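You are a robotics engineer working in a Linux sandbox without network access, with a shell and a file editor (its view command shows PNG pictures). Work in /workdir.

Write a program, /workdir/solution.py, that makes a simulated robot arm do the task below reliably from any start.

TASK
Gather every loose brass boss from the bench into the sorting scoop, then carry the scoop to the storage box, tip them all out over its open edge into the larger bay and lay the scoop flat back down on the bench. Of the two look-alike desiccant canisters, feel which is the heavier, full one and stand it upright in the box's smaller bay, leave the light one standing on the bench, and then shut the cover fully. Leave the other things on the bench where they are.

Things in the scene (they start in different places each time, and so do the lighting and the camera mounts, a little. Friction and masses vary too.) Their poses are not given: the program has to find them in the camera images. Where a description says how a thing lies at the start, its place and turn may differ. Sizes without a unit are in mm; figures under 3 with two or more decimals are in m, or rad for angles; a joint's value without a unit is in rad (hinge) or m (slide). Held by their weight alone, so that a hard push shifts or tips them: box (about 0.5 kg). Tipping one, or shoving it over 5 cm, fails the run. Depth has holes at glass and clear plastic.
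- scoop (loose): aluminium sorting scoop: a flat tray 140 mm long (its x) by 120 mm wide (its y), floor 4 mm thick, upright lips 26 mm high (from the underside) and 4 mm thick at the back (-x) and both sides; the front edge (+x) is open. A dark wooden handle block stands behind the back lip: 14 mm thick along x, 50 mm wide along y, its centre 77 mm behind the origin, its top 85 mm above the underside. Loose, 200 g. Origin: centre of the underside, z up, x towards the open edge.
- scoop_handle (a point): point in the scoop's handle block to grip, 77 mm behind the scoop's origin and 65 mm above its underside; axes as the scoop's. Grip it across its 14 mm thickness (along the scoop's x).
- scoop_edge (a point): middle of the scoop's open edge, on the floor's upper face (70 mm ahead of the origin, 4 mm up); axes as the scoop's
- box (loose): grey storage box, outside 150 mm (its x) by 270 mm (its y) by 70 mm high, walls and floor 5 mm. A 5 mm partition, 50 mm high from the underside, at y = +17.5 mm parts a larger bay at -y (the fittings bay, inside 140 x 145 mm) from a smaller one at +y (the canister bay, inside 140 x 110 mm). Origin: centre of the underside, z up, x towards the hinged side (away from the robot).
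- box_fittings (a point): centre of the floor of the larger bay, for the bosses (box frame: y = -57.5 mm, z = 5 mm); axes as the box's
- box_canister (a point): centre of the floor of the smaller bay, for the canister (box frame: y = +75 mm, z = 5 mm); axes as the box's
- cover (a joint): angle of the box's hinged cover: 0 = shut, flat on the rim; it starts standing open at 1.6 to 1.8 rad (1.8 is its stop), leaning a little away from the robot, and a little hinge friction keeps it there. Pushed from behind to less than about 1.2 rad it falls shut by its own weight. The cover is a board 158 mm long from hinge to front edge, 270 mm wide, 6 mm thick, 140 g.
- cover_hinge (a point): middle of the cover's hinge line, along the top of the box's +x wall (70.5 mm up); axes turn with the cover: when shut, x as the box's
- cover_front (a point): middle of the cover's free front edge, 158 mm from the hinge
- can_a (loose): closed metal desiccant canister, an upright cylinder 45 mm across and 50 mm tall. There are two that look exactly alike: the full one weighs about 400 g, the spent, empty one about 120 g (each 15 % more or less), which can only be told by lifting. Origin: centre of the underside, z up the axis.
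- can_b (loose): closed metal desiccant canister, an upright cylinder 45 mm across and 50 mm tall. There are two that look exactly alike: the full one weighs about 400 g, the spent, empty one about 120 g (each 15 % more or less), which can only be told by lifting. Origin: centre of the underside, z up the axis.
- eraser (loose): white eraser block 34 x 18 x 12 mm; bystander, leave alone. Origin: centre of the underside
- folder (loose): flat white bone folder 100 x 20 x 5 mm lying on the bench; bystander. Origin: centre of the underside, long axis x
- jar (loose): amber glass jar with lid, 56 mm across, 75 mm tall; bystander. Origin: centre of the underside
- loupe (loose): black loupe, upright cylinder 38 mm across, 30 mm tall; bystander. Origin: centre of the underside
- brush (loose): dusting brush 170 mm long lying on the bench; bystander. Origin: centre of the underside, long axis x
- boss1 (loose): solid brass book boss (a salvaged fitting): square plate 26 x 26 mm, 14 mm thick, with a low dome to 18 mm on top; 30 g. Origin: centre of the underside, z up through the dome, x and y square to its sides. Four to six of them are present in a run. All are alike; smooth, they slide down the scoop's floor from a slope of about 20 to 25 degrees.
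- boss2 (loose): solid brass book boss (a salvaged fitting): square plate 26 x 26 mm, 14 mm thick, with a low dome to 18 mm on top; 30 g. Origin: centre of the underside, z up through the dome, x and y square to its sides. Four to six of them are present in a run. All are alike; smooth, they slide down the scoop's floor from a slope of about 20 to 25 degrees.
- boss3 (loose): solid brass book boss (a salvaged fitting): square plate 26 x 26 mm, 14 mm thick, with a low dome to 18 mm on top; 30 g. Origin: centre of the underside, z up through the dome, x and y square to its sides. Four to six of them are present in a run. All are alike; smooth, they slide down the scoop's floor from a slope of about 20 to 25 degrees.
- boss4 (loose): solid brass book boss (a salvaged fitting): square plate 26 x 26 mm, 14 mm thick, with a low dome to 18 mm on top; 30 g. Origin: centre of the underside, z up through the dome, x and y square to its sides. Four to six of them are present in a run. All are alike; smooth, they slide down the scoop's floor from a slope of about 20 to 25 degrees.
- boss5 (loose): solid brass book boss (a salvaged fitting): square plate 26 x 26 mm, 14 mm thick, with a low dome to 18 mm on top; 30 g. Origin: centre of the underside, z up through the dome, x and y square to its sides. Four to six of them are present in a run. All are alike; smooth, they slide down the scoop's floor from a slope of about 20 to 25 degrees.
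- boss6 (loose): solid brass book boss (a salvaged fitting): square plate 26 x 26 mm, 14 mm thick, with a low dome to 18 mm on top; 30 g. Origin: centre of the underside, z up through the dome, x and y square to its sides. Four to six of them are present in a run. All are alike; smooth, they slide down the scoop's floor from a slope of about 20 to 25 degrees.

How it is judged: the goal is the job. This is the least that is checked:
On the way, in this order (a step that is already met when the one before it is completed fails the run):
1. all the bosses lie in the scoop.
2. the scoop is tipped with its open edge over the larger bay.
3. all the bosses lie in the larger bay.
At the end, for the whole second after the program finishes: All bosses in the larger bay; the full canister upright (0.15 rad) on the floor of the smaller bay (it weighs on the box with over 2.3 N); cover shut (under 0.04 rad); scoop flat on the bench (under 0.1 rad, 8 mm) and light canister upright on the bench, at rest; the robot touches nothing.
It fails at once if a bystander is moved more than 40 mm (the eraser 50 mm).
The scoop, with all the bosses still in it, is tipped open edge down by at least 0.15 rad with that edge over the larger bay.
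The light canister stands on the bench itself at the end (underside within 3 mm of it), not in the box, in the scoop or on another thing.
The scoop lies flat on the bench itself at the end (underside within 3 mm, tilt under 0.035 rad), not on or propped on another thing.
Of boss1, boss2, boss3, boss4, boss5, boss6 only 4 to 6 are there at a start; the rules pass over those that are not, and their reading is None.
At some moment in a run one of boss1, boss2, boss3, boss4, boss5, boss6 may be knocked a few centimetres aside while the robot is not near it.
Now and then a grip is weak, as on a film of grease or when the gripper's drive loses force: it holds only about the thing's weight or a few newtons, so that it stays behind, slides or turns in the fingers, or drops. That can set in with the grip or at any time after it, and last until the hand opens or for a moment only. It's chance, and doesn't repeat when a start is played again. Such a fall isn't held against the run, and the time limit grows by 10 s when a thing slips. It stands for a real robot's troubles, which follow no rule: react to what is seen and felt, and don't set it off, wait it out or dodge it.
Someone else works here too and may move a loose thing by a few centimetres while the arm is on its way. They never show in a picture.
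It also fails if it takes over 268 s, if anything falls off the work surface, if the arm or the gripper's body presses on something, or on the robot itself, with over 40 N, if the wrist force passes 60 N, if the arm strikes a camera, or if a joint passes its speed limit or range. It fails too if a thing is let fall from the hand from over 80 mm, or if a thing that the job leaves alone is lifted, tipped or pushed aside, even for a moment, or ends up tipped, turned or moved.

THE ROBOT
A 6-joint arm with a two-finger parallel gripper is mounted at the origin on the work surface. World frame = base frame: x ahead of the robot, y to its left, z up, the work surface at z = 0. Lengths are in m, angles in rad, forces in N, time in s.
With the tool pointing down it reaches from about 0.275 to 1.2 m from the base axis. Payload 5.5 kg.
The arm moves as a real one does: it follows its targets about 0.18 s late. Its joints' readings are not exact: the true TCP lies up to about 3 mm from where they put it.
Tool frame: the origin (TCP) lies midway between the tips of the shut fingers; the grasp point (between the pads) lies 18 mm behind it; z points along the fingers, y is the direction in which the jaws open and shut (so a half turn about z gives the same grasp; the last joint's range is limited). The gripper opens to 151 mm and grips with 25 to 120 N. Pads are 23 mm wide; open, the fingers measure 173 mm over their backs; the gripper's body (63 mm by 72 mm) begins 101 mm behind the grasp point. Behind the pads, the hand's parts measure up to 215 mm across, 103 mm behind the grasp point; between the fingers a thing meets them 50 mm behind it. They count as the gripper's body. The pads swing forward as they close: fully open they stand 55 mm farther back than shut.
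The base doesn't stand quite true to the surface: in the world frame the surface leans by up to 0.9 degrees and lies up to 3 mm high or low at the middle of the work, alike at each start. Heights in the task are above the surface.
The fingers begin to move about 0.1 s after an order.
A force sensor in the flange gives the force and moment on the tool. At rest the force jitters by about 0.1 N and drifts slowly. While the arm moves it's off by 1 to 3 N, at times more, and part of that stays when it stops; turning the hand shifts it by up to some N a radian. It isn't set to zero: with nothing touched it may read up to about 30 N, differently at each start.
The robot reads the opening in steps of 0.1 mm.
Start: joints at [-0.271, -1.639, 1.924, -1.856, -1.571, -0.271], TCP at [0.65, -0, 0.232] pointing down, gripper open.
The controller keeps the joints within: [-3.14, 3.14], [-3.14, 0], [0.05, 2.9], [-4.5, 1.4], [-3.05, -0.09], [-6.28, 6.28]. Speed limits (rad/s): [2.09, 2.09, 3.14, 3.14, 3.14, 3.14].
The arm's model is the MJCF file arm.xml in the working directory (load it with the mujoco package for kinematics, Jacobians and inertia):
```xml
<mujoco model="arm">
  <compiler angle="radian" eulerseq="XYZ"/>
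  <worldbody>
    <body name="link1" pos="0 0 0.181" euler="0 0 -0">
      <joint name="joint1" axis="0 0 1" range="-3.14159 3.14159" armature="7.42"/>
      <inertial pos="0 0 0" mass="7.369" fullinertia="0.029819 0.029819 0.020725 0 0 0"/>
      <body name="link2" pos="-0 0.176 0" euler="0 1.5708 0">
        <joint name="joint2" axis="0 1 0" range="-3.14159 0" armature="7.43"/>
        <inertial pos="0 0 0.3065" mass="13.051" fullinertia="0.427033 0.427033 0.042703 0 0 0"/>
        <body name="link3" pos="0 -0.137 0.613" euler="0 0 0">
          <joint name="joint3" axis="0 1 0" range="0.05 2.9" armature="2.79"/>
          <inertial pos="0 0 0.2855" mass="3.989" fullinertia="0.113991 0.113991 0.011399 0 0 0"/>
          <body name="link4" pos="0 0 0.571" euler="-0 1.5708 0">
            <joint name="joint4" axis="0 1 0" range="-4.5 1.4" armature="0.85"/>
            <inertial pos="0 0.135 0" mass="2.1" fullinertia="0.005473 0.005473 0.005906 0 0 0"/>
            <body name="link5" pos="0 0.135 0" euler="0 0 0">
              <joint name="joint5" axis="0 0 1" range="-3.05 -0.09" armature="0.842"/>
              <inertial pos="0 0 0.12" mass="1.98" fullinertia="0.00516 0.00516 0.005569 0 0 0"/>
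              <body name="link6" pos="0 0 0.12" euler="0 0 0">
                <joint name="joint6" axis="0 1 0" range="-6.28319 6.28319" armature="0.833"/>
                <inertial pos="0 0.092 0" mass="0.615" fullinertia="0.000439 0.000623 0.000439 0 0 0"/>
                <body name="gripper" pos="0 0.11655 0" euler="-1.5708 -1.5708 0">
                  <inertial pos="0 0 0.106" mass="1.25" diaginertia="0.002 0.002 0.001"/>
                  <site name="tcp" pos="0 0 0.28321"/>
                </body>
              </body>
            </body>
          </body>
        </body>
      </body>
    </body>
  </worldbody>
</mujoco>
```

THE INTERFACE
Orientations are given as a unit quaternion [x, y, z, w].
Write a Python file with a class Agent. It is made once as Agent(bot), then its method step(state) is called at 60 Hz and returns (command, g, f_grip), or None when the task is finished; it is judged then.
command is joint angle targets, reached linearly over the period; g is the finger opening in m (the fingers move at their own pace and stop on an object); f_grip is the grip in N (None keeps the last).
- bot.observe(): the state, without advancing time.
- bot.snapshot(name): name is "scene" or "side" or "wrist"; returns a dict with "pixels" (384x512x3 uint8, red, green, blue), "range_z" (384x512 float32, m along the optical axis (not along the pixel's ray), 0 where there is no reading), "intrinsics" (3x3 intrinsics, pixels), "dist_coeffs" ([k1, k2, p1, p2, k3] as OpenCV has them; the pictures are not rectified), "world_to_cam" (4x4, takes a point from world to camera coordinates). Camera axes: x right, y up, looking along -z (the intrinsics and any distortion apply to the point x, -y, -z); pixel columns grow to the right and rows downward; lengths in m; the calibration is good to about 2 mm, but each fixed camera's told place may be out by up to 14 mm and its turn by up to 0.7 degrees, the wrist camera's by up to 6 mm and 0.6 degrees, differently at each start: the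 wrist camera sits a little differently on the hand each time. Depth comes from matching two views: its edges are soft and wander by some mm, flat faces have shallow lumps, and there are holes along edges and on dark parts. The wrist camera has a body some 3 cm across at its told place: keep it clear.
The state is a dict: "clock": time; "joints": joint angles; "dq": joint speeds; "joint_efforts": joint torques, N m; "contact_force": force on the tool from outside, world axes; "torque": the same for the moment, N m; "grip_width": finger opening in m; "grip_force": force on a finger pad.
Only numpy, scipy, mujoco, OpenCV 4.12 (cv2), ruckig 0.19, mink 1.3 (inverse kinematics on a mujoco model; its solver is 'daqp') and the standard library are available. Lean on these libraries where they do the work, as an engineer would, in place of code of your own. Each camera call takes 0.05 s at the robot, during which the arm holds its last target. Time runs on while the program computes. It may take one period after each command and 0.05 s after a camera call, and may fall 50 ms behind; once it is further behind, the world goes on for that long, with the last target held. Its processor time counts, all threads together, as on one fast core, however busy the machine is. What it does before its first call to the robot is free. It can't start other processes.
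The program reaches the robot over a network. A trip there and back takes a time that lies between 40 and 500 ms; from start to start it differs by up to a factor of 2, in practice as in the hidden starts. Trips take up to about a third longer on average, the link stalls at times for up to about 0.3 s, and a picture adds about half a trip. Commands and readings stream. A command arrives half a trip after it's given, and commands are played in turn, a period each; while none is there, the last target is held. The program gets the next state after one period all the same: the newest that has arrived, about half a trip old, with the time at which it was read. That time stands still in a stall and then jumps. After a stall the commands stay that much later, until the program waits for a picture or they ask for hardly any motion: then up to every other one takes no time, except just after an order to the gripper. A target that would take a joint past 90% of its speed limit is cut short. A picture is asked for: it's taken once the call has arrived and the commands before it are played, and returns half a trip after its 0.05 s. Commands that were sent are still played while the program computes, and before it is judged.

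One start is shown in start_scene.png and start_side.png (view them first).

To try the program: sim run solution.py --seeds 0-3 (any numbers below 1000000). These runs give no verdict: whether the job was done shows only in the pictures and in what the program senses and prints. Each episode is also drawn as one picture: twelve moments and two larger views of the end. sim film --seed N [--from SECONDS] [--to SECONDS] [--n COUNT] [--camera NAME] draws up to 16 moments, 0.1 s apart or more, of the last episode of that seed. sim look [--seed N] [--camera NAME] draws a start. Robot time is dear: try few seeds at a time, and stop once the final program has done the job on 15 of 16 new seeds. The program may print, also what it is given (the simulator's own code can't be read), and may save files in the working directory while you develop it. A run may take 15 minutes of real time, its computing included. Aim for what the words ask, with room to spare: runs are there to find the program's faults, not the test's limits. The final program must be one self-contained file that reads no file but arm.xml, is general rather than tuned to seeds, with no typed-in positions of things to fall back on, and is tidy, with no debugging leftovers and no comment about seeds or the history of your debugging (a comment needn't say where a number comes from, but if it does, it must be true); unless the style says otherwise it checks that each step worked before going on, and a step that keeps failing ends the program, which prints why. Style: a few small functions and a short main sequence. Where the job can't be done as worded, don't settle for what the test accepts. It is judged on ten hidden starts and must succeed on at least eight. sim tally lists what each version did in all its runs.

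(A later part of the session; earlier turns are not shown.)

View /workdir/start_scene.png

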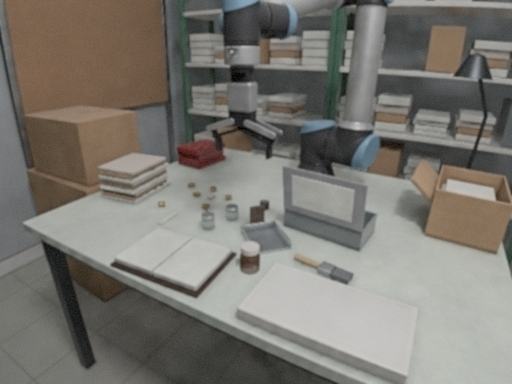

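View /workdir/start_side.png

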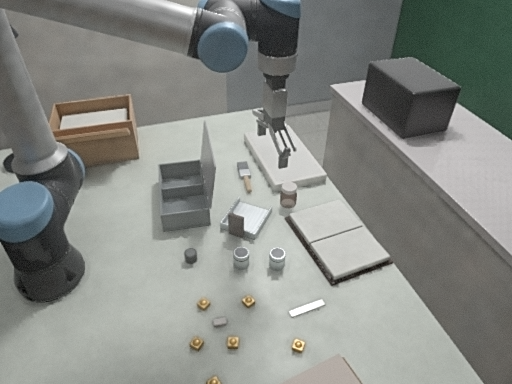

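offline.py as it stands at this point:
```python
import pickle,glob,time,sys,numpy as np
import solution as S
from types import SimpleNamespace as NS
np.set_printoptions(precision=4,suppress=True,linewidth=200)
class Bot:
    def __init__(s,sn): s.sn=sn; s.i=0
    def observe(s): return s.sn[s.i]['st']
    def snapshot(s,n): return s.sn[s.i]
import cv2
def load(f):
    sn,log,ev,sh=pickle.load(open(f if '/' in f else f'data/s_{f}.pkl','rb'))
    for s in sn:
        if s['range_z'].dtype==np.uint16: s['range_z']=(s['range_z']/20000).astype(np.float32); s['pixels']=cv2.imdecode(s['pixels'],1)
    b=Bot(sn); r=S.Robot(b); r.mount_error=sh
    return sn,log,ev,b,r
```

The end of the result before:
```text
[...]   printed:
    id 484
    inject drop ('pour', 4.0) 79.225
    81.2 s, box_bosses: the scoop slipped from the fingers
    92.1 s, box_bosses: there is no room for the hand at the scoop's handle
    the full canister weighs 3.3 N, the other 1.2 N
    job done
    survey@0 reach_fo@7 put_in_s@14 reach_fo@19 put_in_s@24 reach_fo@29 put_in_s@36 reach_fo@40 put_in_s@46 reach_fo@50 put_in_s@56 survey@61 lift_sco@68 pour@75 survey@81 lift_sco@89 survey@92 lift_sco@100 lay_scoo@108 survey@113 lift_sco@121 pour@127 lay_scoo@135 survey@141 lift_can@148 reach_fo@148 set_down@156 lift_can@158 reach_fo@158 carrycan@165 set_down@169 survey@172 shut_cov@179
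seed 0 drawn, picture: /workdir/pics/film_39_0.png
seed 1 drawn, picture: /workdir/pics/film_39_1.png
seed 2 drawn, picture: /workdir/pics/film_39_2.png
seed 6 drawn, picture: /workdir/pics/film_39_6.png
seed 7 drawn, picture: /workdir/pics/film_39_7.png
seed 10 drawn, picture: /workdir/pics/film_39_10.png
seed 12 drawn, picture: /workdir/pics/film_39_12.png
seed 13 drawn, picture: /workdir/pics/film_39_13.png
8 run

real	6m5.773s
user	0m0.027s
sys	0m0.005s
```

```bash
cd /workdir; cat > pick.py <<'E'
from offline import *
ims=[]
for a in sys.argv[1:]:
    id,t0,t1=a.split(':'); sn=load(id)[0]
    for i,s in enumerate(sn):
        if float(t0)<=s['st']['clock']<=float(t1):
            im=s['pixels'][...,::-1].copy(); cv2.putText(im,f"{id} #{i} t={s['st']['clock']:.1f}",(5,20),0,.7,(0,255,255),2); ims.append(im)
while len(ims)%4: ims.append(ims[0]*0)
cv2.imwrite('m.png',np.vstack([np.hstack(ims[i:i+4]) for i in range(0,len(ims),4)]))
E
python pick.py 1252:67:73.5 2220:88:118 2886:140:144 4055:125:129 484:83:93
```

View /workdir/m.png

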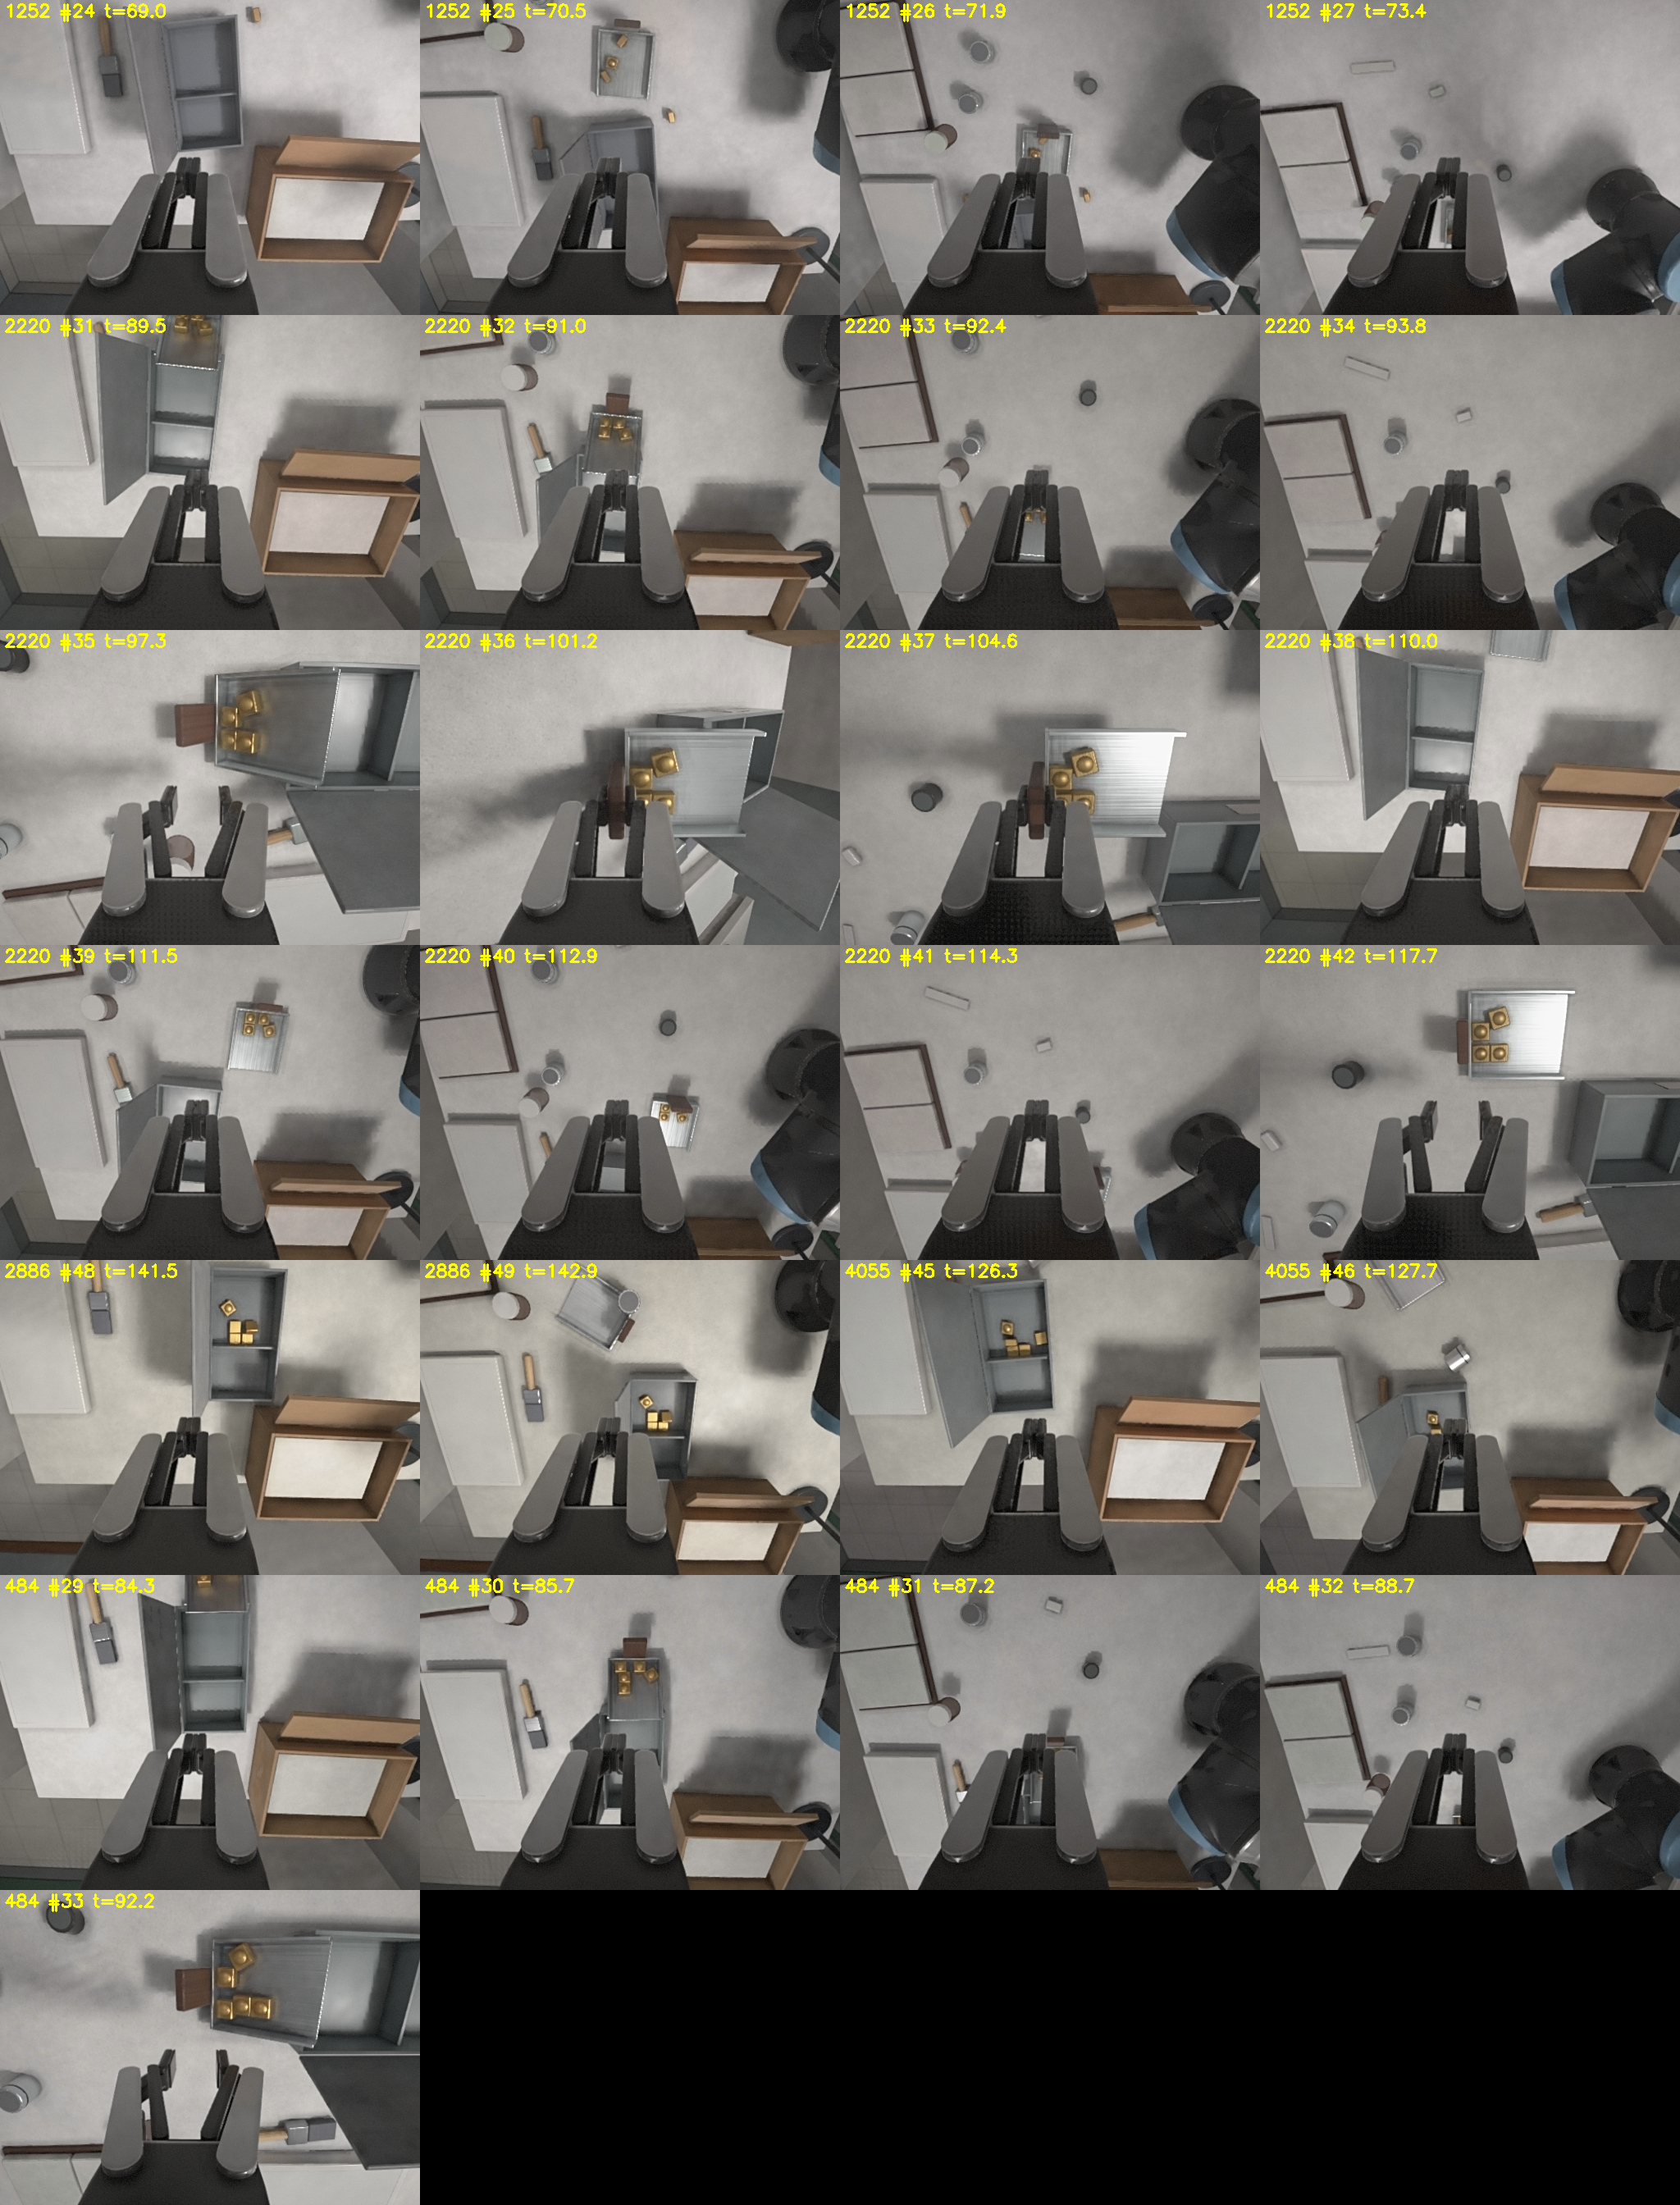

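```bash
cd /workdir; cat > v16.py <<'E'
from offline import *
def surv(b,r,sc,i):
    vs=[]
    for b.i in range(i,i+4): vs.append(r.look())
    sc.plane=vs[2].plane; sc.points=S.around(np.vstack([v.points for v in vs]),np.array([.5,0]),.62); sc.tall=S.thin(S.between(sc.points,.1,1),.008)
    sc.box=S.find_box(sc,sc.box); sc.scoop=S.find_scoop(sc,sc.box,sc.scoop)
if __name__=='__main__':
  for id,i in (('2220',38),('484',29)):
    sn,log,ev,b,r=load(id); sc=NS(box=None,scoop=None); surv(b,r,sc,2); sc.scoop=sc.box@S.pose(0,-.16,.09,np.pi/2); surv(b,r,sc,i); b.i=i+4; v=r.look(); T=S.refit(S.SCOOP,v.points,sc.scoop,S.ANY_WAY); print(S.coordinates(sc.scoop),S.coordinates(T))
    g=T@S.pose(-0.077, 0, 0.040, np.pi / 2)
    for nm,P in (('view',v.points[S.distance(S.SCOOP,T,v.points)>.008]),('tall',sc.tall)):
        d=S.distance(S.hand_shape(.04),g,P); k=d.argsort()[:5]; print(nm,(d<.001).sum(),d[k],'\n',np.c_[S.local(g,P[k]),P[k]])
  for f in sorted(glob.glob('data/s_*')):
    sn,log,ev,b,r=load(f); t0=None; o=[]
    for (a,ca),(st,c) in zip(log,log[1:]):
        if st['grip_force']>10 and t0 is None: t0=st['clock']; w=None
        if t0 is not None and c and c[1]==0:
            if w is None and st['clock']>t0+.15: w=st['grip_width']
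            if w and w>0 and abs(st['grip_width']-w)>.0004: o.append((round(t0),round(st['clock']-t0,2),round(w*1e3,1))); w=-1
        if st['grip_force']==0: t0=None
    print(f,o)
E
python v16.py
```

```text
[ 0.3234  0.1554 -0.0043  1.4677  0.0017 -0.0076] [ 0.324   0.1591 -0.0051  1.4756  0.0121 -0.0046]
view 0 [0.0173 0.0176 0.0181 0.0181 0.0181] 
 [[  0.01    -0.0202  -0.0173   0.3086   0.1039   0.0183   0.0232  99.    ]
 [  0.0099  -0.0236  -0.0176   0.309    0.1072   0.018    0.0229 111.    ]
 [  0.0066  -0.0214  -0.0181   0.312    0.1047   0.0175   0.0224 102.    ]
 [  0.0065  -0.0248  -0.0181   0.3124   0.108    0.0174   0.0224 105.    ]
 [  0.0109  -0.027   -0.0181   0.3083   0.1107   0.0174   0.0223  91.    ]]
tall 22 [-0.0093 -0.0092 -0.0078 -0.0067 -0.0064] 
 [[ 0.1088 -0.03    0.2093  0.2103  0.1258  0.2442  0.2517  0.    ]
 [ 0.1036 -0.0303  0.2092  0.2156  0.1256  0.2442  0.2516  0.    ]
 [ 0.1005 -0.0298  0.2078  0.2186  0.1248  0.2429  0.2503  0.    ]
 [ 0.1077 -0.0284  0.2067  0.2114  0.1241  0.2417  0.2492  0.    ]
 [ 0.1136 -0.0221  0.2093  0.2048  0.1183  0.2443  0.2517  0.    ]]
[ 0.4208  0.1897  0.0366  1.5932 -0.5615 -0.0092] [ 0.4221  0.1919  0.0364  1.5986 -0.5649 -0.0142]
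view 3 [-0.0047 -0.0024  0.001   0.0019  0.0022] 
 [[-0.0071  0.0247  0.022   0.4316  0.073   0.0344  0.0387  0.    ]
 [-0.0045  0.0224  0.0246  0.4289  0.0735  0.0378  0.0422  0.    ]
 [ 0.0057  0.032   0.0141  0.419   0.0708  0.0237  0.0281  0.    ]
 [ 0.0136  0.0189  0.0292  0.4108  0.0736  0.0434  0.0479  0.    ]
 [ 0.0142  0.0223  0.0252  0.4102  0.0729  0.0381  0.0426  0.    ]]
tall 0 [0.0993 0.1007 0.1008 0.101  0.1015] 
 [[ 0.1918 -0.0914  0.1544  0.2302  0.0961  0.206   0.2114  0.    ]
 [ 0.1893 -0.0941  0.1508  0.2326  0.1004  0.2045  0.2098  0.    ]
 [ 0.1901 -0.0874  0.1452  0.2319  0.0977  0.1961  0.2014  0.    ]
 [ 0.1883 -0.1006  0.1568  0.2334  0.1026  0.213   0.2184  0.    ]
 [ 0.1933 -0.0968  0.1586  0.2285  0.0984  0.2125  0.2178  0.    ]]
data/s_1252.pkl [(63, 2.34, 12.0)]
data/s_2140.pkl [(13, 1.94, 24.3)]
data/s_2220.pkl [(24, 0.27, 24.3), (77, 7.99, 12.0)]
data/s_2886.pkl [(36, 0.25, 24.3), (71, 0.25, 24.3), (132, 3.25, 43.5)]
data/s_36.pkl [(13, 0.27, 24.3)]
data/s_3765.pkl []
data/s_3872.pkl [(24, 1.25, 24.3), (62, 14.11, 11.9)]
data/s_3883.pkl [(102, 0.27, 43.5), (118, 1.02, 43.5)]
data/s_4055.pkl [(117, 4.26, 43.5)]
data/s_484.pkl [(74, 5.07, 12.0), (127, 0.62, 12.0), (154, 2.03, 43.5)]
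data/s_5978.pkl [(72, 1.1, 12.0), (122, 0.63, 43.5)]
```

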